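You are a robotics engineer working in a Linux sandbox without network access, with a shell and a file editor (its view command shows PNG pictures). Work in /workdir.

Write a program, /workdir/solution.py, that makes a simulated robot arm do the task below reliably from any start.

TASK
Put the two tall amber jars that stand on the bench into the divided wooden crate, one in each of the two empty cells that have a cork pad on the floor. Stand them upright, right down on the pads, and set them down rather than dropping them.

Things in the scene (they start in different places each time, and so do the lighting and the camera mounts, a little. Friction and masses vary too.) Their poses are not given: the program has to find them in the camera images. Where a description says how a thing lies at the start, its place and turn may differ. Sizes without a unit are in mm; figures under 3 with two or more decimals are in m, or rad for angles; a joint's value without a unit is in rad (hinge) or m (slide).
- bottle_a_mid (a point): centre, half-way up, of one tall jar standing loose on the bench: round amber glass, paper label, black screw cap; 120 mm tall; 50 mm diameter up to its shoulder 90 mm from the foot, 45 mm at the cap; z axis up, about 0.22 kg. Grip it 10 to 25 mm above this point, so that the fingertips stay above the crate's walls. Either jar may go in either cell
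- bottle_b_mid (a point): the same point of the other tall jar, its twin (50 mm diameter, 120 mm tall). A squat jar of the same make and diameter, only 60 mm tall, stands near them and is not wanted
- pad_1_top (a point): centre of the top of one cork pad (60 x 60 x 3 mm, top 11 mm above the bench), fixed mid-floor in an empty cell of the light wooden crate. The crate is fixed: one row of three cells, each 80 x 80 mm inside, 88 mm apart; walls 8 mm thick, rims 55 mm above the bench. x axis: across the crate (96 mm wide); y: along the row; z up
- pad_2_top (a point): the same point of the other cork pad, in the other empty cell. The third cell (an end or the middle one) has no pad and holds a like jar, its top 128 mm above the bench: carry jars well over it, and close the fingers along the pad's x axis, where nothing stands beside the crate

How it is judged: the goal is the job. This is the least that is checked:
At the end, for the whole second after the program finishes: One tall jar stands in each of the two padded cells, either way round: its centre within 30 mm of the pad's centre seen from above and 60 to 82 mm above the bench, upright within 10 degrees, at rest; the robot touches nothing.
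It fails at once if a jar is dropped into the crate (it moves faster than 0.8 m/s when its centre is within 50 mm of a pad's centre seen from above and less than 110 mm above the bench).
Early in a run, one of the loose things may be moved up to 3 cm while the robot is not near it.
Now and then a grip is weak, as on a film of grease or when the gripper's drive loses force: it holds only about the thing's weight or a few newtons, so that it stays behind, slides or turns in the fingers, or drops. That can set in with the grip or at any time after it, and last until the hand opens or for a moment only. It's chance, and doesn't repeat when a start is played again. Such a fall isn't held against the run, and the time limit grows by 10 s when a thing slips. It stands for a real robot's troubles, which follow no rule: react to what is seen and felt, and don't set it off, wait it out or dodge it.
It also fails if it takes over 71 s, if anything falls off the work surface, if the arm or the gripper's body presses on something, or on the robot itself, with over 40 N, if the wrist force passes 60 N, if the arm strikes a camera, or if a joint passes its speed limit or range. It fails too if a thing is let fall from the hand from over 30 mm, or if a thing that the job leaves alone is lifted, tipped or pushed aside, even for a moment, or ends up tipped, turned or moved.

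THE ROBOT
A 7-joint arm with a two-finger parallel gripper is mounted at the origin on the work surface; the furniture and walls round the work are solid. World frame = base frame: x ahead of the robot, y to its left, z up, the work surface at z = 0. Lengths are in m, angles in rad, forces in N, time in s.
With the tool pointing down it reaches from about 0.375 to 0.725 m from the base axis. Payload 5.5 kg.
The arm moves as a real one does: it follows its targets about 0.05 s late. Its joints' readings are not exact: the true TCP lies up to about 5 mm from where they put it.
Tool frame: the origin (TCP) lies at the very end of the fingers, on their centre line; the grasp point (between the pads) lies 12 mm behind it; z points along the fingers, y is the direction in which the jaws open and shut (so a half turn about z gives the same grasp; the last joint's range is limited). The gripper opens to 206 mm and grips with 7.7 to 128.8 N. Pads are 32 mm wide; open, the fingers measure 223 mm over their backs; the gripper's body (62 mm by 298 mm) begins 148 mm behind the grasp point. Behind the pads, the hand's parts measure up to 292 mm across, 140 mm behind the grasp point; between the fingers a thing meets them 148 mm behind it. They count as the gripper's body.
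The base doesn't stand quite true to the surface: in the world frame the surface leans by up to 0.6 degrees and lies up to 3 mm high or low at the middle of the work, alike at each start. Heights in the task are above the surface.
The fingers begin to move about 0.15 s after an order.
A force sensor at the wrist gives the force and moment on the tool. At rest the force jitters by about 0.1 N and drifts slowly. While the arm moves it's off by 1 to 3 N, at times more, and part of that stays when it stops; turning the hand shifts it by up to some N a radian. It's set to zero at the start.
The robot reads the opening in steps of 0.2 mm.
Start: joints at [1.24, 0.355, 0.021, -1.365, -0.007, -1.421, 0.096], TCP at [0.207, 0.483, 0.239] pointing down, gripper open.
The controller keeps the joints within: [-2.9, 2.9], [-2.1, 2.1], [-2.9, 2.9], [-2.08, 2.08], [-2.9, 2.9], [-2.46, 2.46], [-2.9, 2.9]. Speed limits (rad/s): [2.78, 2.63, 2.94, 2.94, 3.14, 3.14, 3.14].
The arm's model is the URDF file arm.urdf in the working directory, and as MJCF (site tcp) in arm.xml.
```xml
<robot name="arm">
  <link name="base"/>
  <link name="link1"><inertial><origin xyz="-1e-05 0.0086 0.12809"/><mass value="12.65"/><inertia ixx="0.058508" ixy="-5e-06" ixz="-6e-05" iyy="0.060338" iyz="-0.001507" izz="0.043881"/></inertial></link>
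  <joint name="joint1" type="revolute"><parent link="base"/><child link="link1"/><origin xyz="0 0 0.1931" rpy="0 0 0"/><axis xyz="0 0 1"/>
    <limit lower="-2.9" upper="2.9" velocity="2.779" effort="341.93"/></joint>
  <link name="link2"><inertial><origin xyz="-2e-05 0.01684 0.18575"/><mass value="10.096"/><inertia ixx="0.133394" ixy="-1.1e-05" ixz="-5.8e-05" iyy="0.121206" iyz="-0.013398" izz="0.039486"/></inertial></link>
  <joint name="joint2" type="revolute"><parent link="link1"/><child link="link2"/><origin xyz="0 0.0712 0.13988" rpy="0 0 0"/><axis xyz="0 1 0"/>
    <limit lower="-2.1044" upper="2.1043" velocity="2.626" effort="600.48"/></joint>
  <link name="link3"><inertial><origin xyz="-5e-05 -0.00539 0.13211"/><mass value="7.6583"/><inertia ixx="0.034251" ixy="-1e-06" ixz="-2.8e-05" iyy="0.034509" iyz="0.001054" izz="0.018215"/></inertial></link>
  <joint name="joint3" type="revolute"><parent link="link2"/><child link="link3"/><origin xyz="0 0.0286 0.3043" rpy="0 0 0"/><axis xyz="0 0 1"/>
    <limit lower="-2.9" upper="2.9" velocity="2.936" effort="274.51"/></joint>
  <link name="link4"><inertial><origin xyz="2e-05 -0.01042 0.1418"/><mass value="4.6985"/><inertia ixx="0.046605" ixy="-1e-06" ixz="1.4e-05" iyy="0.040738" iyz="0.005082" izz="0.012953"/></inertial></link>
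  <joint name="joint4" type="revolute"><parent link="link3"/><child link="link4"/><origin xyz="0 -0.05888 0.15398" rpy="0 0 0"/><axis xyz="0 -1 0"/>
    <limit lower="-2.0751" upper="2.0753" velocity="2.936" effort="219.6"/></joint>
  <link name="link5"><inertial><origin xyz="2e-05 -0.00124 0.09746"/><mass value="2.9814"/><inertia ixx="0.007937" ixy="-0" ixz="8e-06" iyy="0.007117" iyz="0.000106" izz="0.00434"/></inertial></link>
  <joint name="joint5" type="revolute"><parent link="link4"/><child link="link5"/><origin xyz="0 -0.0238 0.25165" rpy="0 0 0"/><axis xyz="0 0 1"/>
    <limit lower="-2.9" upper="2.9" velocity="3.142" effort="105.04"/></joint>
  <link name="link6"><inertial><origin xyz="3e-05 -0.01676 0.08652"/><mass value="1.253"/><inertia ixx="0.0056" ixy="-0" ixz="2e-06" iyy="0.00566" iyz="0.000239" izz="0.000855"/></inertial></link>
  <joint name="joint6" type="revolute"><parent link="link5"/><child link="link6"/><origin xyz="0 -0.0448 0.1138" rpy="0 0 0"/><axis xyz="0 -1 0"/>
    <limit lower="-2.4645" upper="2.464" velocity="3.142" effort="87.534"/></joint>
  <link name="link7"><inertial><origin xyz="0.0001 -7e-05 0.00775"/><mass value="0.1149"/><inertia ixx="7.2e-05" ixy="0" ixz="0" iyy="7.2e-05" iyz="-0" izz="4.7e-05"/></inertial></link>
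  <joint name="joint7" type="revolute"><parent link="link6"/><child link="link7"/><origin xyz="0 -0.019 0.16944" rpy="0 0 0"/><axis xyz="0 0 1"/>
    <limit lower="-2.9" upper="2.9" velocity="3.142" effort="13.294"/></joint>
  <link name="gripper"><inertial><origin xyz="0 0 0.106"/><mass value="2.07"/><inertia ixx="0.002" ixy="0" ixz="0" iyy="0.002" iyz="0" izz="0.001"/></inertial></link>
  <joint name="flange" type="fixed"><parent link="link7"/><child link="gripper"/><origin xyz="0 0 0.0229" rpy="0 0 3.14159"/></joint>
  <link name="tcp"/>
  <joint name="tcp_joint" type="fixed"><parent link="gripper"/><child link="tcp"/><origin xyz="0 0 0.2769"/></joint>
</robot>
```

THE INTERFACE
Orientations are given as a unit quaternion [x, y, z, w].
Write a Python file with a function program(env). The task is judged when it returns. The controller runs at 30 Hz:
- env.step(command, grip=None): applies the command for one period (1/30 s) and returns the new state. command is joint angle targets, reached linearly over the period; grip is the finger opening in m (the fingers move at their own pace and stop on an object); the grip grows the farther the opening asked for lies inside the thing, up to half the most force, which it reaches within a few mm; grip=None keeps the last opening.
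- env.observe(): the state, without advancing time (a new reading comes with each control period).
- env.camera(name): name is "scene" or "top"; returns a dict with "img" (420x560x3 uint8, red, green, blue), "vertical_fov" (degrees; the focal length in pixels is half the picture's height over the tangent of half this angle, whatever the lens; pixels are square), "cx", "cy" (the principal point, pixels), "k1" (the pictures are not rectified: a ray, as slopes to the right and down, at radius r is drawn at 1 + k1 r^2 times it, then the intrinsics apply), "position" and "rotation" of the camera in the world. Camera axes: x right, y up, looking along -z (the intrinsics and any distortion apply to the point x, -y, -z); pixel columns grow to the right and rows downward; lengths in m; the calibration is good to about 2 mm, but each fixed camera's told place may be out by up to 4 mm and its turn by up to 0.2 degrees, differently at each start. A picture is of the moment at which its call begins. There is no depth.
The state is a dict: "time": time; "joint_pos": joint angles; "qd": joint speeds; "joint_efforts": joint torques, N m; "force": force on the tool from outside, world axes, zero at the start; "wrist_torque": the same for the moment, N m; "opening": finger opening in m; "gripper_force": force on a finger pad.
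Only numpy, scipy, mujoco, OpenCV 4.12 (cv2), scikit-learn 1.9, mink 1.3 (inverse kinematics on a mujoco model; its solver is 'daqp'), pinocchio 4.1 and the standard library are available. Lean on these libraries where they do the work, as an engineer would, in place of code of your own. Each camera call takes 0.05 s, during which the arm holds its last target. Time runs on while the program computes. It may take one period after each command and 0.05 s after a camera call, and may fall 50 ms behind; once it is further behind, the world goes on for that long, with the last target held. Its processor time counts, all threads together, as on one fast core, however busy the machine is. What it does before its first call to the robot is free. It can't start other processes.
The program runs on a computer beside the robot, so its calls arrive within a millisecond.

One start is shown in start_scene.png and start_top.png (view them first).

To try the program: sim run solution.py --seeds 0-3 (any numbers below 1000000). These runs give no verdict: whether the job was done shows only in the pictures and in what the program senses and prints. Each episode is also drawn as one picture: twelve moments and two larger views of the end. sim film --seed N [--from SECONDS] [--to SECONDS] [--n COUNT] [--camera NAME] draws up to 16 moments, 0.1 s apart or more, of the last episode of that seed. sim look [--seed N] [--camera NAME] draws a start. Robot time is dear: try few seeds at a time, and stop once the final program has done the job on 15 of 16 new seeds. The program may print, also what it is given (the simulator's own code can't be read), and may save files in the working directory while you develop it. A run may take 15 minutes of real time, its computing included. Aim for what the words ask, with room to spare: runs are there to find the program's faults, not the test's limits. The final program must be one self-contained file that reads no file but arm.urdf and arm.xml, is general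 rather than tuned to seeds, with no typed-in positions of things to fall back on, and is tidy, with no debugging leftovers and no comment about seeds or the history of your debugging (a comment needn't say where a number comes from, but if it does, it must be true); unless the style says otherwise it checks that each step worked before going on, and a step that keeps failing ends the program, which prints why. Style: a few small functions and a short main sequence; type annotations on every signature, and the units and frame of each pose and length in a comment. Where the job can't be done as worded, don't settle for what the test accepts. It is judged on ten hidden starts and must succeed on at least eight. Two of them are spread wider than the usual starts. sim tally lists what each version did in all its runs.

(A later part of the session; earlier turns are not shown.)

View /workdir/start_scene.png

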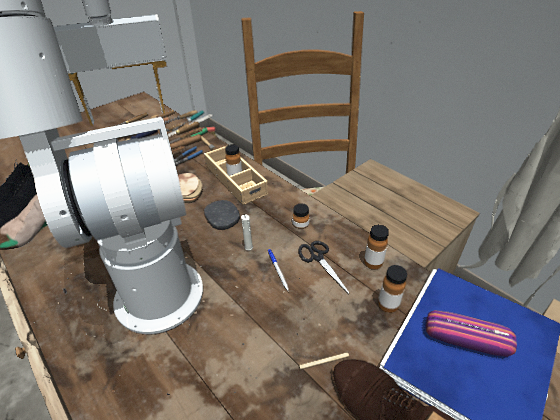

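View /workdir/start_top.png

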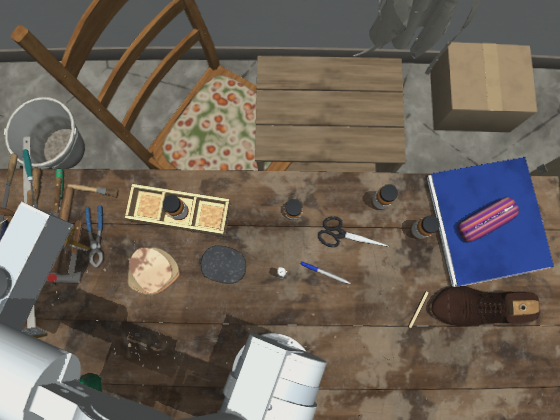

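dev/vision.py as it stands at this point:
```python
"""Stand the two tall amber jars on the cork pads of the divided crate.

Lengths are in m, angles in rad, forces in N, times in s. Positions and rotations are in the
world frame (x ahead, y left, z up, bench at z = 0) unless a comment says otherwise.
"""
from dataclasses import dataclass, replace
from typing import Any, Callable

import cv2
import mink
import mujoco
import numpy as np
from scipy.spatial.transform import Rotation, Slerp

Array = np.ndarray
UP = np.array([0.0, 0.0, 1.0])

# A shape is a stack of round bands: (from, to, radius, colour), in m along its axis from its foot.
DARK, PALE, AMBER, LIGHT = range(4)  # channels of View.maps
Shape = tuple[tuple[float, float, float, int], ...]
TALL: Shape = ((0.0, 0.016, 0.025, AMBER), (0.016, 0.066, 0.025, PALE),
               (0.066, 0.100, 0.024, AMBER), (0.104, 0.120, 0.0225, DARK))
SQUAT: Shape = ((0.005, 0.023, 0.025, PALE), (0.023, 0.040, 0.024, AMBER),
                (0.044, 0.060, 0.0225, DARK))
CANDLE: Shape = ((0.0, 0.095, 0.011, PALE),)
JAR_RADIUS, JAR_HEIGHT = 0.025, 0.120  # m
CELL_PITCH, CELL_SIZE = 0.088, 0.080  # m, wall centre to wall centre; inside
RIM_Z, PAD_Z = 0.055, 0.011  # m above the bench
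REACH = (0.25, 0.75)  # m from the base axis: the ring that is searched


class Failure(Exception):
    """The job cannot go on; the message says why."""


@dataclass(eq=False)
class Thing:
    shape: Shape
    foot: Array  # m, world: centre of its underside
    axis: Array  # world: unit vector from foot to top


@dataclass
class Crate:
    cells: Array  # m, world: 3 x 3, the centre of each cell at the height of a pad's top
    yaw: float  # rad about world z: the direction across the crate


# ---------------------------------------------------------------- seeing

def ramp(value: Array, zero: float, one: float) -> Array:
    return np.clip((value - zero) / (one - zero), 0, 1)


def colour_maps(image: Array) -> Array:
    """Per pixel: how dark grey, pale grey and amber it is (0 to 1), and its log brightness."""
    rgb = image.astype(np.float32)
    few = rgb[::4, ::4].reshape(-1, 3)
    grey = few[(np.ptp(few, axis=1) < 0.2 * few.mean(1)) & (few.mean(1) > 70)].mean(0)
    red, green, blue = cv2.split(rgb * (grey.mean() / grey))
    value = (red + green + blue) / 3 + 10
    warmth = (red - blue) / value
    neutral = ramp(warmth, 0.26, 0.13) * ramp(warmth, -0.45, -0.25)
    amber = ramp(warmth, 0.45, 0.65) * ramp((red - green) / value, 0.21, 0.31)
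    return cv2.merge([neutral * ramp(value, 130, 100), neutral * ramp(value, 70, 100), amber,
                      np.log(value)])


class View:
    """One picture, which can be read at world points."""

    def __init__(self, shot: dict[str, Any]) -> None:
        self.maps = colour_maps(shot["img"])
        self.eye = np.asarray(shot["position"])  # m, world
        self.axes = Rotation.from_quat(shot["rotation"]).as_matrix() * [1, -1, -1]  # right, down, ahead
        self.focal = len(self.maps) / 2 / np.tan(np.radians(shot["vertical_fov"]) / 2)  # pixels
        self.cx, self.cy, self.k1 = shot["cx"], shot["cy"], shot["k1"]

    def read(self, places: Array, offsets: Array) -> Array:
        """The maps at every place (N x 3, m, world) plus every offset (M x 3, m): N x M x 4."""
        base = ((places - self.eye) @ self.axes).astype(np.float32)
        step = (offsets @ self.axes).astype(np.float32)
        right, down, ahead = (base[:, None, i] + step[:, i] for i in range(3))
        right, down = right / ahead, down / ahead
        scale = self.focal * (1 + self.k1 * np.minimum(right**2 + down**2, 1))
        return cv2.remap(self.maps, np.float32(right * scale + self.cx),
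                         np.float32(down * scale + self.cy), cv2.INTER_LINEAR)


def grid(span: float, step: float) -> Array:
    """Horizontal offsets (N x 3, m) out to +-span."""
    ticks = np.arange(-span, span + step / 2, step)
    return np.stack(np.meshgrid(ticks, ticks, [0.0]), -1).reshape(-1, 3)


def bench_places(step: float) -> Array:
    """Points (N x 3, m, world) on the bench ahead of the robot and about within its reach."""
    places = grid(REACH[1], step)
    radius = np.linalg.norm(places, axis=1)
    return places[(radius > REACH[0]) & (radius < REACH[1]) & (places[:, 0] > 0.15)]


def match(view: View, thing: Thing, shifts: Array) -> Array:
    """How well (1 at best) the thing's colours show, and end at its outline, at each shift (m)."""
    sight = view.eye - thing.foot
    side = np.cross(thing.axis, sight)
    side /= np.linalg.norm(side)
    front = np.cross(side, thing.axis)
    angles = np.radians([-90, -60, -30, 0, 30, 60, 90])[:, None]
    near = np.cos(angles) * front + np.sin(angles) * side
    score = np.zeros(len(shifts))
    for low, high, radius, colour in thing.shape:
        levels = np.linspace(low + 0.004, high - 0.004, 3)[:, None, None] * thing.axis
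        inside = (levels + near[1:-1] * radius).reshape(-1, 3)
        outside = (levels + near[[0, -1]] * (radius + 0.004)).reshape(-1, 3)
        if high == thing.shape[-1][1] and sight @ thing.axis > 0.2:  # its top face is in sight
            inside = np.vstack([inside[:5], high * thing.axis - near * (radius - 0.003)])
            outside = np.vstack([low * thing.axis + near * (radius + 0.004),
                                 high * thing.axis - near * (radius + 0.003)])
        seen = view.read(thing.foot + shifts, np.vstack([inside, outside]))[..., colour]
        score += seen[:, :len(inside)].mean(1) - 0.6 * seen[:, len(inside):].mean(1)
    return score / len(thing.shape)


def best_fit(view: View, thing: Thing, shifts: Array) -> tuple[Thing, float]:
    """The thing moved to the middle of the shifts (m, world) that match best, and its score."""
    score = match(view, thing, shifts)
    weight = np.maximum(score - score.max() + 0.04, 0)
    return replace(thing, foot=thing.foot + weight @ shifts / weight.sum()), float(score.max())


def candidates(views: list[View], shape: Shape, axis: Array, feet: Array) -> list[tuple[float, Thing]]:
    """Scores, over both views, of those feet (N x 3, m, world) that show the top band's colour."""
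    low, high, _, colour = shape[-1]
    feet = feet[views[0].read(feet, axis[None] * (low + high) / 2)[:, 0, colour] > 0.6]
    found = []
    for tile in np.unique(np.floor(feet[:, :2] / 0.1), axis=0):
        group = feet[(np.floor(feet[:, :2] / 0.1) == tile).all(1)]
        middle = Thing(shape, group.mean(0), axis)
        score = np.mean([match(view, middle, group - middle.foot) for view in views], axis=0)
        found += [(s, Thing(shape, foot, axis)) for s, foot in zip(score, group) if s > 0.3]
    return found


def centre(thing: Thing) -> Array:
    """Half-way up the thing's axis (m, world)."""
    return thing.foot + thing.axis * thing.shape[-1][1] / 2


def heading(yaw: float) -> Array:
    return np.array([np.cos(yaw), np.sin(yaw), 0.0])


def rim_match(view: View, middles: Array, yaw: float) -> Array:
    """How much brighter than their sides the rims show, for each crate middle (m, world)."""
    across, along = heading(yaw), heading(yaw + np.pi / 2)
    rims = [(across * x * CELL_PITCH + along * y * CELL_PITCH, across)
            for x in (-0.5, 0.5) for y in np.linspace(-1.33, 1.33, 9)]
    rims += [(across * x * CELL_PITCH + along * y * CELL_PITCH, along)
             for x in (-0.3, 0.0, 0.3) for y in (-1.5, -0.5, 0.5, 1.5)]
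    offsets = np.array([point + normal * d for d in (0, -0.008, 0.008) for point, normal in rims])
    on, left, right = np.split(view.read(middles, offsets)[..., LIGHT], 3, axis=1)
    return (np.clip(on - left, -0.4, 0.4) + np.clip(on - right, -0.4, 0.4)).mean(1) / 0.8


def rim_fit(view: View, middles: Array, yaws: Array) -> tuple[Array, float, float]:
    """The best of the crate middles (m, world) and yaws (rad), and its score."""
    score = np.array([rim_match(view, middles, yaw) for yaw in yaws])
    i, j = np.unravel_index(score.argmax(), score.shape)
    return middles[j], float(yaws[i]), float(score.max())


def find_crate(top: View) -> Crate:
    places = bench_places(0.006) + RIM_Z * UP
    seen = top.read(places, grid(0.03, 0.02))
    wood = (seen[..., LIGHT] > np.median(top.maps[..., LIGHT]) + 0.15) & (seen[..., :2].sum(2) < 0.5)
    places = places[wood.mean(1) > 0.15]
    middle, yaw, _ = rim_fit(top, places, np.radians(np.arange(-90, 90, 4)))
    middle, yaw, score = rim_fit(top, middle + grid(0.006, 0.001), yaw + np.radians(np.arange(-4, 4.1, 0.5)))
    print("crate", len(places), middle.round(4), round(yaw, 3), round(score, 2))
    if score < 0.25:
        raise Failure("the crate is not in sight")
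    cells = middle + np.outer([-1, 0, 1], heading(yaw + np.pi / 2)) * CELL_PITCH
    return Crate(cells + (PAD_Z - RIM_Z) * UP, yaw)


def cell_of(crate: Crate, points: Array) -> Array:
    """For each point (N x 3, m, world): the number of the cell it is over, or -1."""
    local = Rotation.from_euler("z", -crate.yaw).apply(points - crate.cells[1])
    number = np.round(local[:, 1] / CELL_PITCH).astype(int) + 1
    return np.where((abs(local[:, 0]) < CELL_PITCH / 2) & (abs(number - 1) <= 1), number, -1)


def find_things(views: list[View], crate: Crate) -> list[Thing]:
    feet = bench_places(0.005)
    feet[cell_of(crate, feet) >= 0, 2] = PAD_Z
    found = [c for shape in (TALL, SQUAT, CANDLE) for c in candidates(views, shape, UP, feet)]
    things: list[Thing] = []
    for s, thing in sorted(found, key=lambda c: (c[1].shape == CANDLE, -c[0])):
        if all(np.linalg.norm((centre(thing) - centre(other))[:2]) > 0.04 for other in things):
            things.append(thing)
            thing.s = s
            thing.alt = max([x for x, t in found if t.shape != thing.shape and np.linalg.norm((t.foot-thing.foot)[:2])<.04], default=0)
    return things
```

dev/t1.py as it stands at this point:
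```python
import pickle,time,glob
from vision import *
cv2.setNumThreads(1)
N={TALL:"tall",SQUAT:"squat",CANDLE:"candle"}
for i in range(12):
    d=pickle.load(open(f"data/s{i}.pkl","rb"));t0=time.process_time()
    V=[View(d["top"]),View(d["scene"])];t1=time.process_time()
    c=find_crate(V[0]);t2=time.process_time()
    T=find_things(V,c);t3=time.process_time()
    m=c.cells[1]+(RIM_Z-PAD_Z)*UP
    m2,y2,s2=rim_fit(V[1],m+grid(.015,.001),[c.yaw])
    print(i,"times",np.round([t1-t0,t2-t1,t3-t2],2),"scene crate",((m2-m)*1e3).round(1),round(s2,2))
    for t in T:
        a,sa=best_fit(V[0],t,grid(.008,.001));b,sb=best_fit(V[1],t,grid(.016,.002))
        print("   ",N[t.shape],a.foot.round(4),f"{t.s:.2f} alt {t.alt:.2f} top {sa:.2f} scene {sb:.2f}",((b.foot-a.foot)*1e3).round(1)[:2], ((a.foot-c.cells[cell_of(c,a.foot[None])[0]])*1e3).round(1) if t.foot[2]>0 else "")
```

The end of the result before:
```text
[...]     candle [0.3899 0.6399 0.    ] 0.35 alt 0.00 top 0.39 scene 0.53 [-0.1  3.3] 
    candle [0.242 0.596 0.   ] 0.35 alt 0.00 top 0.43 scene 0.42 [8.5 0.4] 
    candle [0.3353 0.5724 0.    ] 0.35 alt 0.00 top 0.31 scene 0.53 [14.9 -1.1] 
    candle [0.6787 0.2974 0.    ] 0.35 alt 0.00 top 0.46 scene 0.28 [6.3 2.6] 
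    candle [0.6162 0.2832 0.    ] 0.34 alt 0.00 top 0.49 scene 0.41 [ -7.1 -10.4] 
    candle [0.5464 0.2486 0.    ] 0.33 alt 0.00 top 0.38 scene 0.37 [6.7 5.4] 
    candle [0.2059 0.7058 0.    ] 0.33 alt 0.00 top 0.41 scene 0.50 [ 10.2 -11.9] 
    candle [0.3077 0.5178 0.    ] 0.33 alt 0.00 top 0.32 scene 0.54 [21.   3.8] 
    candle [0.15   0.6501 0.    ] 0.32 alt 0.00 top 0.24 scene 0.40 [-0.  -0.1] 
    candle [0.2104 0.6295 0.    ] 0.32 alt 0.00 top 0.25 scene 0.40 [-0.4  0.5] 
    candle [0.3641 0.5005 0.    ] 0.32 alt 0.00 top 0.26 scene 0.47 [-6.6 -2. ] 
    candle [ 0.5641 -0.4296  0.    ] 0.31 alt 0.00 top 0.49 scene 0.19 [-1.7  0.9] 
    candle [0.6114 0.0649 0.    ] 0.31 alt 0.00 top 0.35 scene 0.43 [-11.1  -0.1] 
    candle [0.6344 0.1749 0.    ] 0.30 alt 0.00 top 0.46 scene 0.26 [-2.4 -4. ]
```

```bash
cd /workdir; python3 - <<'E'
s=open("dev/vision.py").read()
a=s.index("def candidates("); b=s.index("def centre(")
s=s[:a]+s[b:]
s=s[:s.index("def find_crate(")]
s+='''def find_crate(top: View, scene: View) -> Crate:
    """Search the top view's light wood for the rims, then refine in both views."""
    places = bench_places(0.007) + RIM_Z * UP
    seen = top.read(places, grid(0.04, 0.02))
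    wood = (seen[..., LIGHT] > np.median(top.maps[..., LIGHT]) + 0.15) & (seen[..., :2].sum(2) < 0.5)
    middle, yaw, _ = rim_fit(top, places[wood.mean(1) > 0.25], np.radians(np.arange(-90, 90, 4)))
    middle, yaw, score = rim_fit(top, middle + grid(0.007, 0.001), yaw + np.radians(np.arange(-4, 4.1, 0.5)))
    if score < 0.5:
        raise Failure("the crate is not in sight")
    second, _, score = rim_fit(scene, middle + grid(0.014, 0.001), np.array([yaw]))
    if score > 0.45:
        middle = middle + SCENE_SHARE * (second - middle)
    cells = middle + np.outer([-1, 0, 1], heading(yaw + np.pi / 2)) * CELL_PITCH
    return Crate(cells + (PAD_Z - RIM_Z) * UP, yaw)


def cell_of(crate: Crate, points: Array) -> Array:
    """For each point (N x 3, m, world): the number of the cell it is over, or -1."""
    local = Rotation.from_euler("z", -crate.yaw).apply(points - crate.cells[1])
    number = np.round(local[:, 1] / CELL_PITCH).astype(int) + 1
    return np.where((abs(local[:, 0]) < CELL_PITCH / 2) & (abs(number - 1) <= 1), number, -1)


def gap(a: Array, b: Array) -> Array:
    """Distance (m) seen from above between world points."""
    return np.linalg.norm((a - b)[..., :2], axis=-1)


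def search(top: View, scene: View, shape: Shape, axis: Array, feet: Array) -> list[tuple[float, Thing]]:
    """Things of one shape and axis near any of the feet (N x 3, m, world), scored in both views."""
    probes = np.array([axis * (low + high) / 2 for low, high, _, _ in shape[-2:]])
    seen = top.read(feet, probes + (top.eye - feet.mean(0)) * 1e-3)
    feet = feet[seen[:, -1, shape[-1][3]] > 0.6]
    tiles = np.floor(feet[:, :2] / 0.15) @ [100, 1]  # the line of sight varies little in a tile
    score = np.zeros(len(feet))
    for tile in np.unique(tiles):
        middle = feet[tiles == tile].mean(0)
        score[tiles == tile] = match(top, Thing(shape, middle, axis), feet[tiles == tile] - middle)
    found = []
    while score.max(initial=0) > 0.38 and len(found) < 6:
        thing, first = best_fit(top, Thing(shape, feet[score.argmax()], axis), grid(0.005, 0.001))
        other, second = best_fit(scene, thing, grid(0.012, 0.002))
        if second > 0.45:
            thing.foot = thing.foot + SCENE_SHARE * (other.foot - thing.foot)
        found.append(((first + second) / 2, thing))
        score[gap(feet, thing.foot) < 0.035] = 0
    return found


def find_things(top: View, scene: View, crate: Crate) -> list[Thing]:
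    """The standing jars, in the crate and loose, and the candle that stands near them."""
    feet = bench_places(0.004)
    feet[cell_of(crate, feet) >= 0, 2] = PAD_Z
    jars = search(top, scene, TALL, UP, feet) + search(top, scene, SQUAT, UP, feet[feet[:, 2] == 0])
    things: list[Thing] = []
    for score, jar in sorted(jars, key=lambda pair: -pair[0]):
        if score > 0.42 and all(gap(jar.foot, other.foot) > 0.04 for other in things):
            things.append(jar)
    return things + [candle for score, candle in search(top, scene, CANDLE, UP, feet) if score > 0.7]


def has_moved(thing: Thing, before: View, now: View) -> bool:
    """Whether the thing clearly shows somewhere else than it did in an earlier picture."""
    was, score_then = best_fit(before, thing, grid(0.01, 0.002))
    moved, score = best_fit(now, was, grid(0.036, 0.002))
    stayed = match(now, was, np.zeros((1, 3)))[0]
    return gap(moved.foot, was.foot) > 0.003 and score > max(stayed + 0.05, 0.6 * score_then)


# ---------------------------------------------------------------- moving

def down(yaw: float) -> Rotation:
    """The tool pointing down (tool to world), its jaws closing along the heading yaw (rad)."""
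    jaws = heading(yaw)
    return Rotation.from_matrix(np.column_stack([np.cross(jaws, -UP), jaws, -UP]))


def arc(start: Array, end: Array, shares: Array) -> Array:
    """Points (m, world) at shares 0..1 of the way between two, swinging round the base."""
    a, b = (np.array([np.hypot(p[0], p[1]), np.arctan2(p[1], p[0]), p[2]]) for p in (start, end))
    radius, bearing, height = (a + np.outer(shares, b - a)).T
    return np.column_stack([radius * np.cos(bearing), radius * np.sin(bearing), height])


class Arm:
    """Moves the TCP; pos (m, world) and rot (tool to world) are the pose last commanded."""

    def __init__(self, env: Any) -> None:
        model = mujoco.MjModel.from_xml_path("arm.xml")
        self.ik = mink.Configuration(model)
        self.tcp = mink.FrameTask("tcp", "site", position_cost=1.0, orientation_cost=0.5)
        self.posture = mink.PostureTask(model, cost=[0, 0, 0.02, 0, 0, 0, 0])
        self.posture.set_target(np.zeros(7))
        self.limits = [mink.ConfigurationLimit(model, min_distance_from_limits=0.03)]
        self.env, self.state = env, env.observe()
        self.ik.update(np.array(self.state["joint_pos"]))
        pose = self.ik.get_transform_frame_to_world("tcp", "site")
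        self.pos, self.rot = pose.translation(), Rotation.from_matrix(pose.rotation().as_matrix())
        self.home = self.pos  # m, world: here the arm hides nothing from the cameras

    def step(self, pos: Array, rot: Rotation) -> None:
        """Command a TCP pose (m, world; tool to world) for one period."""
        self.tcp.set_target(mink.SE3.from_rotation_and_translation(mink.SO3.from_matrix(rot.as_matrix()), pos))
        before = self.ik.q
        for _ in range(2):
            self.ik.integrate_inplace(mink.solve_ik(self.ik, [self.tcp, self.posture], PERIOD, "daqp",
                                                    damping=1e-5, limits=self.limits), PERIOD)
        if (np.linalg.norm(self.tcp.compute_error(self.ik)[:3]) > 0.003
                or abs(self.ik.q - before).max() > JOINT_SPEED * PERIOD):
            raise Failure(f"the arm cannot follow the path at {pos.round(3)}")
        self.pos, self.rot, self.state = pos, rot, self.env.step(self.ik.q)

    def move(self, pos: Array, rot: Rotation | None = None, speed: float = 0.45,
             stop: Callable[[], bool] = lambda: False) -> bool:
        """Go to a TCP pose (m, world) at up to speed (m/s); False if stop() cut the move short."""
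        turn = Slerp([0, 1], Rotation.concatenate([self.rot, self.rot if rot is None else rot]))
        length = np.linalg.norm(pos - self.pos)
        cruise = max(length / speed, (turn(1) * self.rot.inv()).magnitude() / TURN_SPEED, 0.1)
        blend = np.hanning(int(np.clip(2 * length / cruise / ACCELERATION, 0.1, 0.7) / PERIOD) + 2)
        pace = np.convolve(np.ones(int(np.ceil(cruise / PERIOD))), blend[1:-1])
        shares = np.minimum(np.cumsum(pace) / pace.sum(), 1)
        for point, rotation in zip(arc(self.pos, pos, shares), turn(shares)):
            self.step(point, rotation)
            if stop():
                return False
        return True

    def wait(self, seconds: float) -> None:
        for _ in range(round(seconds / PERIOD)):
            self.state = self.env.step(self.ik.q)

    def grip(self, opening: float, speed: float = 0.1) -> None:
        """Take the fingers to an opening (m) at up to speed (m/s), and wait until they rest."""
        start = self.state["opening"]
        for width in np.linspace(start, opening, int(abs(opening - start) / speed / PERIOD) + 2):
            self.state = self.env.step(self.ik.q, float(width))
        for _ in range(15):
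            last = self.state["opening"]
            self.wait(0.2)
            if abs(self.state["opening"] - last) < 0.0005:
                return

    def feel(self, pos: Array, speed: float, stop: Callable[[], bool] = lambda: False) -> bool:
        """Go towards pos (m, world) at speed (m/s); True if the hand met something on the way."""
        self.wait(0.15)
        rest = self.state["force"]

        def touching() -> bool:
            return np.linalg.norm(self.state["force"] - rest) > TOUCH

        self.move(pos, speed=speed, stop=lambda: touching() or stop())
        return touching()

    def rise(self, height: float, speed: float = 0.3, stop: Callable[[], bool] = lambda: False) -> bool:
        """Take the TCP straight up or down to a height (m above the bench)."""
        return self.move(np.append(self.pos[:2], height), speed=speed, stop=stop)

    def holding(self) -> bool:
        """Whether the fingers are stopped by a jar, be it only by its cap."""
        return self.state["opening"] > SQUEEZE + 0.003

    def slipped(self) -> bool:
        """Whether the fingers have left the jar's full-width body."""
        return self.state["opening"] < 0.047

    def look(self, camera: str) -> View:
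        return View(self.env.camera(camera))


# ---------------------------------------------------------------- the job

def grasp_yaw(jar: Thing, others: list[Thing], crate: Crate) -> float:
    """The heading (rad) of the jaws that keeps the open fingers clear and needs least turning."""
    posts = [(thing.foot, thing.shape[0][2]) for thing in others] + [(cell, 0.055) for cell in crate.cells]

    def merit(yaw: float) -> float:
        fingers = np.array([jar.foot + heading(yaw) * x + heading(yaw + np.pi / 2) * y
                            for x in (-OPEN / 2 - 0.012, OPEN / 2 + 0.012) for y in (-0.016, 0, 0.016)])
        room = min(gap(fingers, foot).min() - radius for foot, radius in posts)
        return min(room, 0.025) - 0.004 * abs(yaw - crate.yaw)

    return max(crate.yaw + np.radians(np.arange(-90, 91, 5)), key=merit)


def pick(arm: Arm, jar: Thing, things: list[Thing], crate: Crate, before: View) -> bool:
    """Grip a standing jar from above; False if the scene has changed or the grip missed."""
    others = [thing for thing in things if thing is not jar]
    arm.env.step(arm.ik.q, OPEN)
    arm.move(jar.foot + HOVER_Z * UP, down(grasp_yaw(jar, others, crate)))
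    arm.wait(0.1)
    now = arm.look("scene")
    if any(has_moved(thing, before, now) for thing in things if gap(thing.foot, jar.foot) < 0.15):
        print("something has moved: looking again")
        return False
    if arm.feel(jar.foot + GRIP_Z * UP, 0.1):
        print("the fingers met something on the way down")
        return False
    arm.grip(SQUEEZE, speed=0.05)
    if arm.slipped():
        print("the fingers closed on nothing")
    return not arm.slipped()


def carry_height(start: Array, end: Array, others: list[Thing]) -> float:
    """The TCP height (m) at which a held jar clears all that stands near its way (m, world)."""
    way = arc(start, end, np.linspace(0, 1, 50))
    tops = [thing.foot[2] + thing.shape[-1][1] for thing in others if gap(way, thing.foot).min() < 0.07]
    return max(tops + [RIM_Z]) + CLEARANCE + GRIP_Z


def set_down(arm: Arm, floor: float) -> bool:
    """Lower the held jar until it stands on a floor (m above the bench)."""
    arm.rise(min(arm.pos[2], floor + GRIP_Z + 0.09), 0.15)
    met = arm.feel(np.append(arm.pos[:2], floor + GRIP_Z + 0.012), 0.04)
    met = met or arm.feel(np.append(arm.pos[:2], floor + GRIP_Z - 0.012), 0.012)
    print("set down", met, round(arm.pos[2] - floor - GRIP_Z, 4), arm.state["force"].round(1), arm.state["opening"])
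    return met


def place(arm: Arm, jar: Thing, others: list[Thing], crate: Crate, pad: Array) -> None:
    height = carry_height(jar.foot, pad, others)
    if not arm.rise(height, 0.15, arm.slipped):
        print("slip on lift", arm.state["time"], arm.pos, arm.state["opening"])
        set_down(arm, 0.0)
        return
    if not arm.move(np.append(pad[:2], height), down(crate.yaw), 0.25, arm.slipped):
        print("slip on carry", arm.state["time"], arm.pos, arm.state["opening"])
        arm.wait(0.2)
        if not arm.holding():
            return
        arm.move(np.append(pad[:2], height + 0.03), down(crate.yaw), 0.25)
    set_down(arm, PAD_Z)


def withdraw(arm: Arm) -> None:
    """Let go, rise clear of everything and return to where the cameras see past the arm."""
    arm.grip(OPEN - 0.01)
    arm.rise(max(arm.pos[2], HOVER_Z))
    arm.move(arm.home)
    arm.wait(0.1)


def fill_crate(arm: Arm) -> None:
    crate = find_crate(arm.look("top"), arm.look("scene"))
    for _ in range(ATTEMPTS):
        top, scene = arm.look("top"), arm.look("scene")
        things = find_things(top, scene, crate)
        tall = [thing for thing in things if thing.shape == TALL]
        cells = cell_of(crate, np.array([jar.foot for jar in tall]))
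        print(round(arm.state["time"], 1), [(len(t.shape), t.foot.round(3).tolist()) for t in things],
              [(c, ((j.foot - crate.cells[c]) * 1e3).round(1)[:2].tolist()) for j, c in zip(tall, cells) if c >= 0])
        pads = [crate.cells[i] for i in range(3) if i not in cells]
        loose = [jar for jar, cell in zip(tall, cells) if cell < 0]
        if not pads:
            return
        if not loose:
            raise Failure("a cell is empty, but no tall jar stands on the bench")
        jar = min(loose, key=lambda thing: gap(thing.foot, crate.cells[1]))
        if pick(arm, jar, things, crate, scene):
            place(arm, jar, [t for t in things if t is not jar], crate, max(pads, key=lambda pad: gap(pad, jar.foot)))
        withdraw(arm)
    raise Failure(f"the crate is not full after {ATTEMPTS} attempts")


def program(env: Any) -> None:
    try:
        fill_crate(Arm(env))
        print("done: a tall jar stands in every cell")
    except Failure as reason:
        print(f"stopped: {reason}")
'''
s=s.replace('''that is searched
''','''that is searched
SCENE_SHARE = 0.4  # weight of the scene camera's estimate of a place against the top camera's

PERIOD = 1 / 30  # s
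ACCELERATION, TURN_SPEED, JOINT_SPEED = 1.5, 1.0, 2.2  # m/s^2 and rad/s of the tool; rad/s
OPEN, SQUEEZE = 0.086, 0.034  # m between the fingers: round a jar; asked for to grip one
GRIP_Z = 0.063  # m, TCP above a held jar's foot: the grasp point is 15 mm above its middle
HOVER_Z = 0.18  # m, TCP above the bench: the empty hand clears everything
CLEARANCE = 0.04  # m under a carried jar
TOUCH = 5.0  # N of change in the wrist force that counts as contact
ATTEMPTS = 7
''')
open("solution.py","w").write(s)
E
cat > dev/t1.py <<'E'
import pickle,time,glob,sys
sys.path.insert(0,"/workdir")
from solution import *
cv2.setNumThreads(1)
for i in range(12):
    d=pickle.load(open(f"data/s{i}.pkl","rb"));t0=time.process_time()
    V=[View(d["top"]),View(d["scene"])];t1=time.process_time()
    c=find_crate(*V);t2=time.process_time()
    T=find_things(*V,c);t3=time.process_time()
    print(i,np.round([t1-t0,t2-t1,t3-t2],2),[len(t.shape) for t in T])
    feet=bench_places(.004);feet[cell_of(c, feet) >= 0, 2] = PAD_Z
    for sh in (TALL,SQUAT,CANDLE): print("    ",[(round(s,2),t.foot[:2].round(2).tolist()) for s,t in search(*V,sh,UP,feet)])
E
cd dev; OMP_NUM_THREADS=1 python3 t1.py
cat > logged.py <<'E'
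import sys,pickle,hashlib,numpy as np
sys.path.insert(0,"/workdir")
import solution
class W:
    def __init__(s,e): s.e=e;s.log=[];s.shots=[]
    def step(s,q,grip=None):
        r=s.e.step(q,grip);s.log.append((np.array(q),grip,r));return r
    def observe(s): return s.e.observe()
    def camera(s,n):
        r=s.e.camera(n);s.shots.append((n,s.e.observe()["time"],r));return r
def program(env):
    w=W(env)
    try: solution.program(w)
    finally:
        h=hashlib.md5(w.shots[0][2]["position"].tobytes()).hexdigest()[:6]
        pickle.dump((w.log,w.shots),open(f"/workdir/dev/data/run_{h}.pkl","wb"));print("log",h)
E
```

```text
Traceback (most recent call last):
  File "/workdir/dev/t1.py", line 9, in <module>
    T=find_things(*V,c);t3=time.process_time()
  File "/workdir/solution.py", line 223, in find_things
    jars = search(top, scene, TALL, UP, feet) + search(top, scene, SQUAT, UP, feet[feet[:, 2] == 0])
           ~~~~~~^^^^^^^^^^^^^^^^^^^^^^^^^^^^
  File "/workdir/solution.py", line 201, in search
    seen = top.read(feet, probes + (top.eye - feet.mean(0)) * 1e-3)
  File "/workdir/solution.py", line 96, in read
    return cv2.remap(self.maps, np.float32(right * scale + self.cx),
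           ~~~~~~~~~^^^^^^^^^^^^^^^^^^^^^^^^^^^^^^^^^^^^^^^^^^^^^^^^
cv2.error: OpenCV(4.12.0) /io/opencv/modules/imgproc/src/imgwarp.cpp:1713: error: (-215:Assertion failed) dst.cols < SHRT_MAX && dst.rows < SHRT_MAX && src.cols < SHRT_MAX && src.rows < SHRT_MAX in function 'remap'
```

```bash
cd /workdir; python3 - <<'E'
s=open("solution.py").read()
s=s.replace("bench_places(0.004)","bench_places(0.005)")
s=s.replace('''    probes = np.array([axis * (low + high) / 2 for low, high, _, _ in shape[-2:]])
    seen = top.read(feet, probes + (top.eye - feet.mean(0)) * 1e-3)
    feet = feet[seen[:, -1, shape[-1][3]] > 0.6]
''','''    _, height, _, colour = shape[-1]
    feet = feet[top.read(feet, axis[None] * (height - 0.008))[:, 0, colour] > 0.5]
''')
open("solution.py","w").write(s)
E
cd dev; sed -i 's/(.004)/(.005)/' t1.py; OMP_NUM_THREADS=1 python3 t1.py
```

```text
0 [0.08 0.54 0.15] [3, 4, 4, 4, 1]
     [(0.71, [0.46, -0.19]), (0.71, [0.46, -0.07]), (0.54, [0.45, 0.21]), (0.25, [0.51, -0.3])]
     [(0.8, [0.51, -0.3]), (0.4, [0.46, 0.22]), (0.45, [0.47, -0.2]), (0.42, [0.47, -0.07])]
     [(0.8, [0.33, -0.02]), (0.57, [0.25, 0.56]), (0.5, [0.58, 0.39]), (0.59, [0.64, 0.37]), (0.44, [0.57, 0.18]), (0.54, [0.3, 0.52])]
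1 [0.04 0.71 0.17] [4, 4, 4, 3, 1]
     [(0.73, [0.43, -0.25]), (0.54, [0.44, 0.19]), (0.69, [0.5, 0.02])]
     [(0.49, [0.5, -0.19]), (0.46, [0.51, 0.02]), (0.48, [0.44, 0.2]), (0.49, [0.44, -0.26])]
     [(0.86, [0.33, 0.01]), (0.53, [0.29, 0.53]), (0.49, [0.63, 0.38]), (0.61, [0.57, 0.38]), (0.56, [0.24, 0.56]), (0.51, [0.61, 0.43])]
2 [0.03 0.84 0.17] [3, 4, 4, 4, 1]
     [(0.52, [0.48, 0.21]), (0.71, [0.45, -0.3]), (0.71, [0.49, -0.08])]
     [(0.42, [0.46, -0.31]), (0.74, [0.49, -0.21]), (0.42, [0.5, -0.09]), (0.43, [0.49, 0.22])]
     [(0.82, [0.34, 0.04]), (0.55, [0.24, 0.56]), (0.5, [0.57, 0.39]), (0.64, [0.64, 0.38]), (0.59, [0.31, 0.52]), (0.3, [0.57, -0.36])]
3 [0.03 0.67 0.19] [3, 4, 4, 4, 1]
     [(0.6, [0.45, 0.26]), (0.72, [0.47, -0.07]), (0.7, [0.44, -0.31])]
     [(0.47, [0.46, 0.27]), (0.4, [0.45, -0.33]), (0.83, [0.5, -0.18]), (0.42, [0.48, -0.08])]
     [(0.81, [0.3, 0.03]), (0.6, [0.24, 0.55]), (0.56, [0.3, 0.51]), (0.44, [0.57, 0.17]), (0.58, [0.57, 0.38]), (0.6, [0.64, 0.37])]
4 [0.03 0.64 0.19] [3, 4, 4, 4, 1]
     [(0.7, [0.51, -0.12]), (0.54, [0.42, 0.18]), (0.69, [0.45, -0.27])]
     [(0.44, [0.52, -0.13]), (0.43, [0.46, -0.28]), (0.44, [0.43, 0.19]), (0.74, [0.37, -0.05])]
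     [(0.82, [0.35, 0.01]), (0.63, [0.25, 0.55]), (0.57, [0.3, 0.52]), (0.46, [0.57, 0.18]), (0.56, [0.56, 0.38]), (0.57, [0.64, 0.37])]
5 [0.02 0.75 0.15] [3, 4, 4, 4, 1]
     [(0.52, [0.47, 0.23]), (0.65, [0.52, -0.19]), (0.69, [0.46, -0.04])]
     [(0.75, [0.48, -0.38]), (0.45, [0.48, 0.24]), (0.39, [0.53, -0.2]), (0.43, [0.47, -0.05])]
     [(0.82, [0.33, -0.04]), (0.48, [0.57, 0.19]), (0.48, [0.64, 0.38]), (0.52, [0.65, 0.25]), (0.4, [0.71, 0.12]), (0.48, [0.57, 0.39])]
6 [0.02 0.44 0.16] [3, 4, 4, 4, 1]
     [(0.67, [0.48, -0.23]), (0.66, [0.48, 0.03]), (0.51, [0.45, 0.25])]
     [(0.39, [0.46, 0.26]), (0.37, [0.49, -0.24]), (0.42, [0.49, 0.03]), (0.74, [0.51, -0.08])]
     [(0.85, [0.34, -0.05]), (0.61, [0.24, 0.55]), (0.61, [0.65, 0.38]), (0.56, [0.57, 0.38]), (0.39, [0.55, -0.44]), (0.54, [0.61, 0.42])]
7 [0.03 0.72 0.14] [3, 4, 4, 4, 1]
     [(0.7, [0.49, -0.23]), (0.55, [0.48, 0.34]), (0.67, [0.44, 0.04])]
     [(0.45, [0.49, 0.35]), (0.77, [0.44, -0.35]), (0.45, [0.51, -0.24]), (0.48, [0.45, 0.04])]
     [(0.79, [0.3, -0.06]), (0.52, [0.57, 0.39]), (0.52, [0.64, 0.38]), (0.53, [0.24, 0.56]), (0.29, [0.57, -0.36]), (0.57, [0.61, 0.43])]
8 [0.03 0.5  0.14] [3, 4, 4, 4, 1]
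     [(0.53, [0.49, 0.16]), (0.71, [0.48, -0.16]), (0.71, [0.52, -0.03])]
     [(0.46, [0.5, 0.17]), (0.79, [0.47, -0.35]), (0.48, [0.53, -0.03]), (0.43, [0.48, -0.16])]
     [(0.83, [0.34, -0.03]), (0.6, [0.24, 0.56]), (0.4, [0.57, 0.19]), (0.54, [0.65, 0.25]), (0.59, [0.65, 0.38]), (0.53, [0.62, 0.29])]
9 [0.02 0.56 0.15] [3, 4, 4, 4, 1]
     [(0.71, [0.5, -0.02]), (0.74, [0.47, -0.25]), (0.54, [0.49, 0.11])]
     [(0.78, [0.52, -0.31]), (0.47, [0.52, -0.03]), (0.45, [0.5, 0.12]), (0.43, [0.48, -0.26])]
     [(0.86, [0.29, -0.03]), (0.56, [0.25, 0.56]), (0.59, [0.64, 0.38]), (0.55, [0.58, 0.39]), (0.39, [0.55, -0.44]), (0.53, [0.61, 0.42])]
10 [0.02 0.51 0.15] [3, 4, 4, 1]
     [(0.68, [0.48, -0.08]), (0.74, [0.49, -0.19])]
     [(0.79, [0.47, -0.3]), (0.44, [0.5, -0.19]), (0.42, [0.48, -0.09]), (0.36, [0.45, 0.19])]
     [(0.82, [0.28, 0.01]), (0.65, [0.64, 0.38]), (0.6, [0.57, 0.39]), (0.53, [0.39, 0.58]), (0.41, [0.57, 0.18]), (0.55, [0.61, 0.43])]
11 [0.02 0.56 0.19] [3, 4, 4, 4, 1]
     [(0.72, [0.43, -0.39]), (0.68, [0.5, 0.02]), (0.56, [0.48, 0.34])]
     [(0.48, [0.49, 0.35]), (0.8, [0.46, -0.22]), (0.48, [0.51, 0.03]), (0.46, [0.43, -0.4])]
     [(0.86, [0.26, -0.02]), (0.58, [0.29, 0.52]), (0.61, [0.24, 0.55]), (0.56, [0.63, 0.37]), (0.49, [0.56, 0.39]), (0.29, [0.56, 0.19])]
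```

```bash
cd /workdir/dev; cat > t2.py <<'E'
import pickle,sys
sys.path.insert(0,"/workdir")
from solution import *
def raw(image):
    rgb = image.astype(np.float32)
    few = rgb[::4, ::4].reshape(-1, 3)
    grey = few[(np.ptp(few, axis=1) < 0.2 * few.mean(1)) & (few.mean(1) > 70)].mean(0)
    return np.dstack([rgb * (grey.mean() / grey),rgb[...,0]]),grey
for i in range(12):
    d=pickle.load(open(f"data/s{i}.pkl","rb"))
    V=[View(d["top"]),View(d["scene"])];c=find_crate(*V);T=find_things(*V,c)
    P=np.array([t.foot+UP*t.shape[-1][1] for t in T if t.shape!=CANDLE]+([c.cells[1]+UP*.117] if i==10 else []))
    for v,n in zip(V,("top","scene")):
        v.maps,g=raw(d[n]["img"]); x=v.read(P,grid(.008,.004)).mean(1)[:,:3]
        b=v.read(np.array([[.42,-.05,0]]),grid(.15,.005))[0,:,:3]; wb=(b[:,0]-b[:,2])/(b.mean(1)+10)
        print(i,n,g.round(),x.round().astype(int).tolist(),((x[:,0]-x[:,2])/(x.mean(1)+10)).round(2),np.percentile(wb,[15,25,50]).round(2))
E
python3 t2.py
```

```text
0 top [133. 133. 127.] [[45, 44, 48], [48, 47, 50], [51, 51, 54], [55, 55, 58]] [-0.05 -0.04 -0.05 -0.04] [0.22 0.25 0.29]
0 scene [159. 161. 159.] [[61, 58, 57], [62, 59, 58], [62, 58, 58], [66, 60, 61]] [0.06 0.06 0.04 0.07] [0.07 0.23 0.3 ]
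1 top [129. 129. 121.] [[46, 47, 50], [43, 44, 47], [42, 43, 45], [45, 46, 49]] [-0.07 -0.07 -0.07 -0.07] [0.23 0.26 0.3 ]
1 scene [162. 162. 155.] [[39, 40, 42], [39, 40, 41], [40, 40, 42], [39, 40, 41]] [-0.05 -0.04 -0.05 -0.05] [0.09 0.27 0.31]
2 top [125. 125. 119.] [[44, 44, 47], [48, 48, 50], [43, 43, 45], [63, 64, 66]] [-0.05 -0.05 -0.05 -0.04] [0.24 0.26 0.31]
2 scene [154. 155. 152.] [[47, 47, 50], [47, 47, 50], [46, 46, 50], [47, 47, 50]] [-0.05 -0.05 -0.07 -0.07] [0.16 0.27 0.31]
3 top [131. 130. 126.] [[71, 71, 76], [75, 75, 80], [68, 68, 72], [69, 69, 74]] [-0.06 -0.06 -0.06 -0.06] [0.22 0.25 0.29]
3 scene [141. 143. 141.] [[46, 45, 50], [45, 45, 49], [46, 46, 51], [45, 45, 50]] [-0.08 -0.07 -0.09 -0.08] [0.07 0.25 0.31]
4 top [121. 121. 116.] [[59, 59, 63], [53, 53, 57], [52, 52, 56], [55, 55, 59]] [-0.07 -0.07 -0.07 -0.07] [0.24 0.27 0.31]
4 scene [149. 149. 145.] [[60, 55, 57], [60, 57, 58], [60, 57, 57], [61, 56, 57]] [0.04 0.02 0.04 0.05] [0.13 0.27 0.32]
5 top [123. 123. 118.] [[56, 55, 59], [62, 62, 66], [57, 57, 60], [56, 56, 59]] [-0.05 -0.05 -0.05 -0.05] [0.26 0.28 0.32]
5 scene [144. 144. 141.] [[49, 48, 52], [50, 49, 53], [49, 48, 52], [49, 49, 53]] [-0.06 -0.05 -0.06 -0.06] [0.06 0.27 0.33]
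6 top [118. 118. 114.] [[67, 65, 67], [64, 62, 64], [69, 66, 68], [66, 62, 62]] [-0.   -0.    0.01  0.05] [0.24 0.26 0.3 ]
6 scene [161. 161. 160.] [[59, 56, 56], [61, 56, 56], [59, 55, 55], [54, 52, 53]] [0.05 0.08 0.05 0.02] [0.13 0.27 0.32]
7 top [118. 118. 113.] [[55, 56, 59], [56, 57, 61], [63, 64, 68], [54, 55, 58]] [-0.05 -0.06 -0.06 -0.06] [0.24 0.26 0.31]
7 scene [142. 143. 140.] [[59, 57, 59], [62, 59, 60], [60, 57, 58], [61, 59, 60]] [0.   0.04 0.03 0.01] [0.17 0.27 0.32]
8 top [128. 127. 121.] [[54, 53, 58], [58, 58, 62], [58, 57, 62], [60, 60, 63]] [-0.06 -0.05 -0.05 -0.05] [0.25 0.28 0.33]
8 scene [162. 159. 153.] [[61, 57, 59], [62, 58, 59], [64, 59, 60], [63, 59, 60]] [0.03 0.04 0.05 0.05] [0.11 0.26 0.31]
9 top [125. 125. 119.] [[58, 58, 63], [62, 62, 66], [70, 70, 74], [68, 68, 72]] [-0.06 -0.06 -0.06 -0.06] [0.25 0.27 0.32]
9 scene [155. 156. 154.] [[49, 49, 55], [48, 48, 54], [46, 46, 53], [45, 45, 52]] [-0.1  -0.1  -0.12 -0.13] [0.14 0.27 0.32]
10 top [139. 137. 132.] [[56, 55, 58], [55, 54, 57], [58, 56, 58], [69, 62, 59]] [-0.04 -0.02  0.01  0.13] [0.24 0.26 0.3 ]
10 scene [176. 175. 169.] [[55, 50, 49], [60, 55, 55], [63, 58, 57], [67, 61, 59]] [0.09 0.08 0.08 0.11] [0.11 0.26 0.31]
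11 top [122. 122. 118.] [[38, 39, 42], [37, 38, 42], [39, 40, 43], [44, 44, 48]] [-0.08 -0.09 -0.08 -0.07] [0.23 0.26 0.3 ]
11 scene [144. 144. 142.] [[59, 59, 63], [46, 46, 50], [55, 55, 59], [40, 39, 43]] [-0.06 -0.06 -0.06 -0.06] [0.19 0.27 0.31]
```

```bash
cd /workdir; python3 - <<'E'
s=open("solution.py").read()
s=s.replace('''((0.0, 0.016, 0.025, AMBER), (0.016, 0.066, 0.025, PALE),
               (0.066, 0.100, 0.024, AMBER), (0.104, 0.120, 0.0225, DARK))''','''((0.016, 0.066, 0.025, PALE), (0.066, 0.100, 0.024, AMBER),
               (0.104, 0.120, 0.0225, DARK))''')
s=s.replace("ramp(warmth, 0.26, 0.13)","ramp(warmth, 0.27, 0.16)").replace("> 0.38 and","> 0.35 and")
s=s.replace("[(len(t.shape), t.foot","[(t.shape[-1][1], t.foot")
open("solution.py","w").write(s)
E
cd dev; sed -i 's/len(t.shape)/t.shape[-1][1]/; s/TALL,SQUAT,CANDLE/TALL,SQUAT/' t1.py; OMP_NUM_THREADS=1 python3 t1.py; cd ..; sim run dev/logged.py --seeds 0-1
```

```text
0 [0.07 0.53 0.19] [0.12, 0.12, 0.06, 0.12, 0.095]
     [(0.82, [0.46, -0.19]), (0.8, [0.46, -0.07]), (0.72, [0.45, 0.21]), (0.33, [0.51, -0.3])]
     [(0.8, [0.51, -0.3]), (0.41, [0.46, 0.22]), (0.45, [0.47, -0.2]), (0.41, [0.47, -0.07])]
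1 [0.05 0.63 0.19] [0.12, 0.12, 0.12, 0.06, 0.095]
     [(0.82, [0.43, -0.25]), (0.72, [0.44, 0.19]), (0.78, [0.5, 0.02]), (0.25, [0.49, -0.19])]
     [(0.5, [0.5, -0.19]), (0.46, [0.51, 0.02]), (0.49, [0.44, 0.2]), (0.49, [0.44, -0.26])]
2 [0.02 0.51 0.12] [0.12, 0.12, 0.06, 0.12, 0.095]
     [(0.8, [0.45, -0.3]), (0.69, [0.48, 0.21]), (0.8, [0.49, -0.08]), (0.28, [0.49, -0.21]), (0.3, [0.25, 0.6])]
     [(0.43, [0.46, -0.31]), (0.75, [0.49, -0.21]), (0.42, [0.5, -0.09]), (0.43, [0.49, 0.22])]
3 [0.02 0.42 0.12] [0.06, 0.12, 0.12, 0.12, 0.095]
     [(0.79, [0.45, 0.26]), (0.81, [0.47, -0.07]), (0.8, [0.44, -0.31]), (0.33, [0.49, -0.17])]
     [(0.48, [0.46, 0.27]), (0.4, [0.45, -0.33]), (0.84, [0.5, -0.18]), (0.42, [0.48, -0.08]), (0.26, [0.25, 0.58])]
4 [0.02 0.42 0.12] [0.12, 0.12, 0.06, 0.12, 0.095]
     [(0.81, [0.51, -0.12]), (0.73, [0.42, 0.18]), (0.78, [0.45, -0.27]), (0.3, [0.37, -0.05]), (0.28, [0.25, 0.6])]
     [(0.44, [0.52, -0.13]), (0.43, [0.46, -0.28]), (0.45, [0.43, 0.19]), (0.74, [0.37, -0.05])]
5 [0.02 0.85 0.19] [0.12, 0.06, 0.12, 0.12, 0.095]
     [(0.74, [0.52, -0.19]), (0.69, [0.47, 0.23]), (0.78, [0.46, -0.04]), (0.28, [0.46, -0.36])]
     [(0.76, [0.48, -0.38]), (0.46, [0.48, 0.24]), (0.4, [0.53, -0.2]), (0.44, [0.47, -0.05])]
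6 [0.02 0.29 0.11] [0.12, 0.06, 0.12, 0.12, 0.095]
     [(0.77, [0.48, -0.23]), (0.68, [0.45, 0.25]), (0.75, [0.48, 0.03]), (0.29, [0.25, 0.6])]
     [(0.41, [0.46, 0.26]), (0.37, [0.49, -0.24]), (0.42, [0.49, 0.03]), (0.76, [0.51, -0.08])]
7 [0.03 0.49 0.13] [0.12, 0.06, 0.12, 0.12, 0.095]
     [(0.79, [0.49, -0.23]), (0.72, [0.48, 0.34]), (0.77, [0.44, 0.04]), (0.28, [0.43, -0.34])]
     [(0.46, [0.49, 0.35]), (0.78, [0.44, -0.35]), (0.45, [0.51, -0.24]), (0.48, [0.45, 0.04]), (0.27, [0.25, 0.63])]
8 [0.02 0.56 0.19] [0.12, 0.06, 0.12, 0.12, 0.095]
     [(0.72, [0.49, 0.16]), (0.79, [0.48, -0.16]), (0.81, [0.52, -0.03]), (0.36, [0.46, -0.34]), (0.28, [0.25, 0.6])]
     [(0.46, [0.5, 0.17]), (0.8, [0.47, -0.35]), (0.47, [0.53, -0.03]), (0.43, [0.48, -0.16])]
9 [0.02 0.55 0.14] [0.12, 0.12, 0.06, 0.12, 0.095]
     [(0.8, [0.5, -0.02]), (0.83, [0.47, -0.25]), (0.74, [0.49, 0.11]), (0.28, [0.51, -0.3]), (0.28, [0.24, 0.61])]
     [(0.77, [0.52, -0.31]), (0.47, [0.52, -0.03]), (0.46, [0.5, 0.12]), (0.43, [0.48, -0.26])]
10 [0.02 0.53 0.16] [0.12, 0.06, 0.12, 0.12, 0.095]
     [(0.78, [0.48, -0.08]), (0.85, [0.49, -0.19]), (0.67, [0.44, 0.18]), (0.28, [0.46, -0.3])]
     [(0.79, [0.47, -0.3]), (0.44, [0.5, -0.19]), (0.41, [0.48, -0.09]), (0.38, [0.45, 0.19])]
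11 [0.02 0.44 0.12] [0.06, 0.12, 0.12, 0.12, 0.095]
     [(0.75, [0.48, 0.34]), (0.76, [0.5, 0.02]), (0.81, [0.43, -0.39]), (0.29, [0.45, -0.22]), (0.27, [0.25, 0.6])]
     [(0.48, [0.49, 0.35]), (0.82, [0.46, -0.22]), (0.46, [0.43, -0.4]), (0.48, [0.51, 0.03]), (0.29, [0.38, 0.6])]
seed 0: ran (30.8 s, 0.33 s of it while the program computed)
  peaks (forces smoothed over 0.04 s; joint_speed as a share of its limit): {'wrist_N': 35.93, 'joint_speed': 0.45}
  printed:
    0.0 [(0.12, [0.459, -0.192, 0.0]), (0.12, [0.459, -0.067, 0.0]), (0.06, [0.514, -0.304, 0.0]), (0.12, [0.453, 0.21, 0.011]), (0.095, [0.326, -0.022, 0.0])] [(np.int64(1), [0.2, 0.3])]
    set down True 0.0 [-4.6  1.  24.1] 0.0488
    15.4 [(0.12, [0.468, -0.179, 0.0]), (0.06, [0.514, -0.304, 0.0]), (0.12, [0.442, 0.303, 0.011]), (0.12, [0.453, 0.211, 0.011]), (0.095, [0.326, -0.022, 0.0])] [(np.int64(2), [8.4, 6.6]), (np.int64(1), [0.3, 0.6])]
    set down True 0.004 [-1.4  0.2  4.2] 0.049
    29.3 [(0.06, [0.514, -0.304, 0.0]), (0.12, [0.442, 0.303, 0.011]), (0.12, [0.478, 0.13, 0.011]), (0.12, [0.453, 0.211, 0.011]), (0.095, [0.326, -0.022, 0.0])] [(np.int64(2), [8.4, 6.4]), (np.int64(0), [6.9, 5.6]), (np.int64(1), [0.4, 0.6])]
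    done: a tall jar stands in every cell
    log 4b7a49
seed 1: ran (31.73 s, 0.2 s of it while the program computed)
  peaks (forces smoothed over 0.04 s; joint_speed as a share of its limit): {'wrist_N': 35.61, 'joint_speed': 0.37}
  printed:
    0.0 [(0.12, [0.432, -0.252, 0.0]), (0.12, [0.505, 0.017, 0.0]), (0.12, [0.435, 0.192, 0.011]), (0.06, [0.504, -0.194, 0.0]), (0.095, [0.327, 0.012, 0.0])] [(np.int64(0), [0.0, 0.3])]
    set down True 0.0 [-5.   0.7 33. ] 0.0488
    14.0 [(0.12, [0.423, -0.271, 0.0]), (0.12, [0.459, 0.37, 0.011]), (0.12, [0.435, 0.191, 0.011]), (0.06, [0.505, -0.196, 0.0]), (0.095, [0.327, 0.012, 0.0])] [(np.int64(2), [5.0, 3.6]), (np.int64(0), [-0.0, 0.2])]
    set down True 0.0 [-4.2  2.5 26.4] 0.049
    30.3 [(0.06, [0.505, -0.196, 0.0]), (0.12, [0.449, 0.285, 0.011]), (0.12, [0.435, 0.191, 0.011]), (0.12, [0.458, 0.37, 0.011]), (0.095, [0.327, 0.012, 0.0])] [(np.int64(1), [4.7, 5.7]), (np.int64(0), [-0.1, -0.1]), (np.int64(2), [4.8, 3.3])]
    done: a tall jar stands in every cell
    log 0764fe
seed 0 drawn, picture: /workdir/pics/film_14_0.png
seed 1 drawn, picture: /workdir/pics/film_14_1.png
2 run
```

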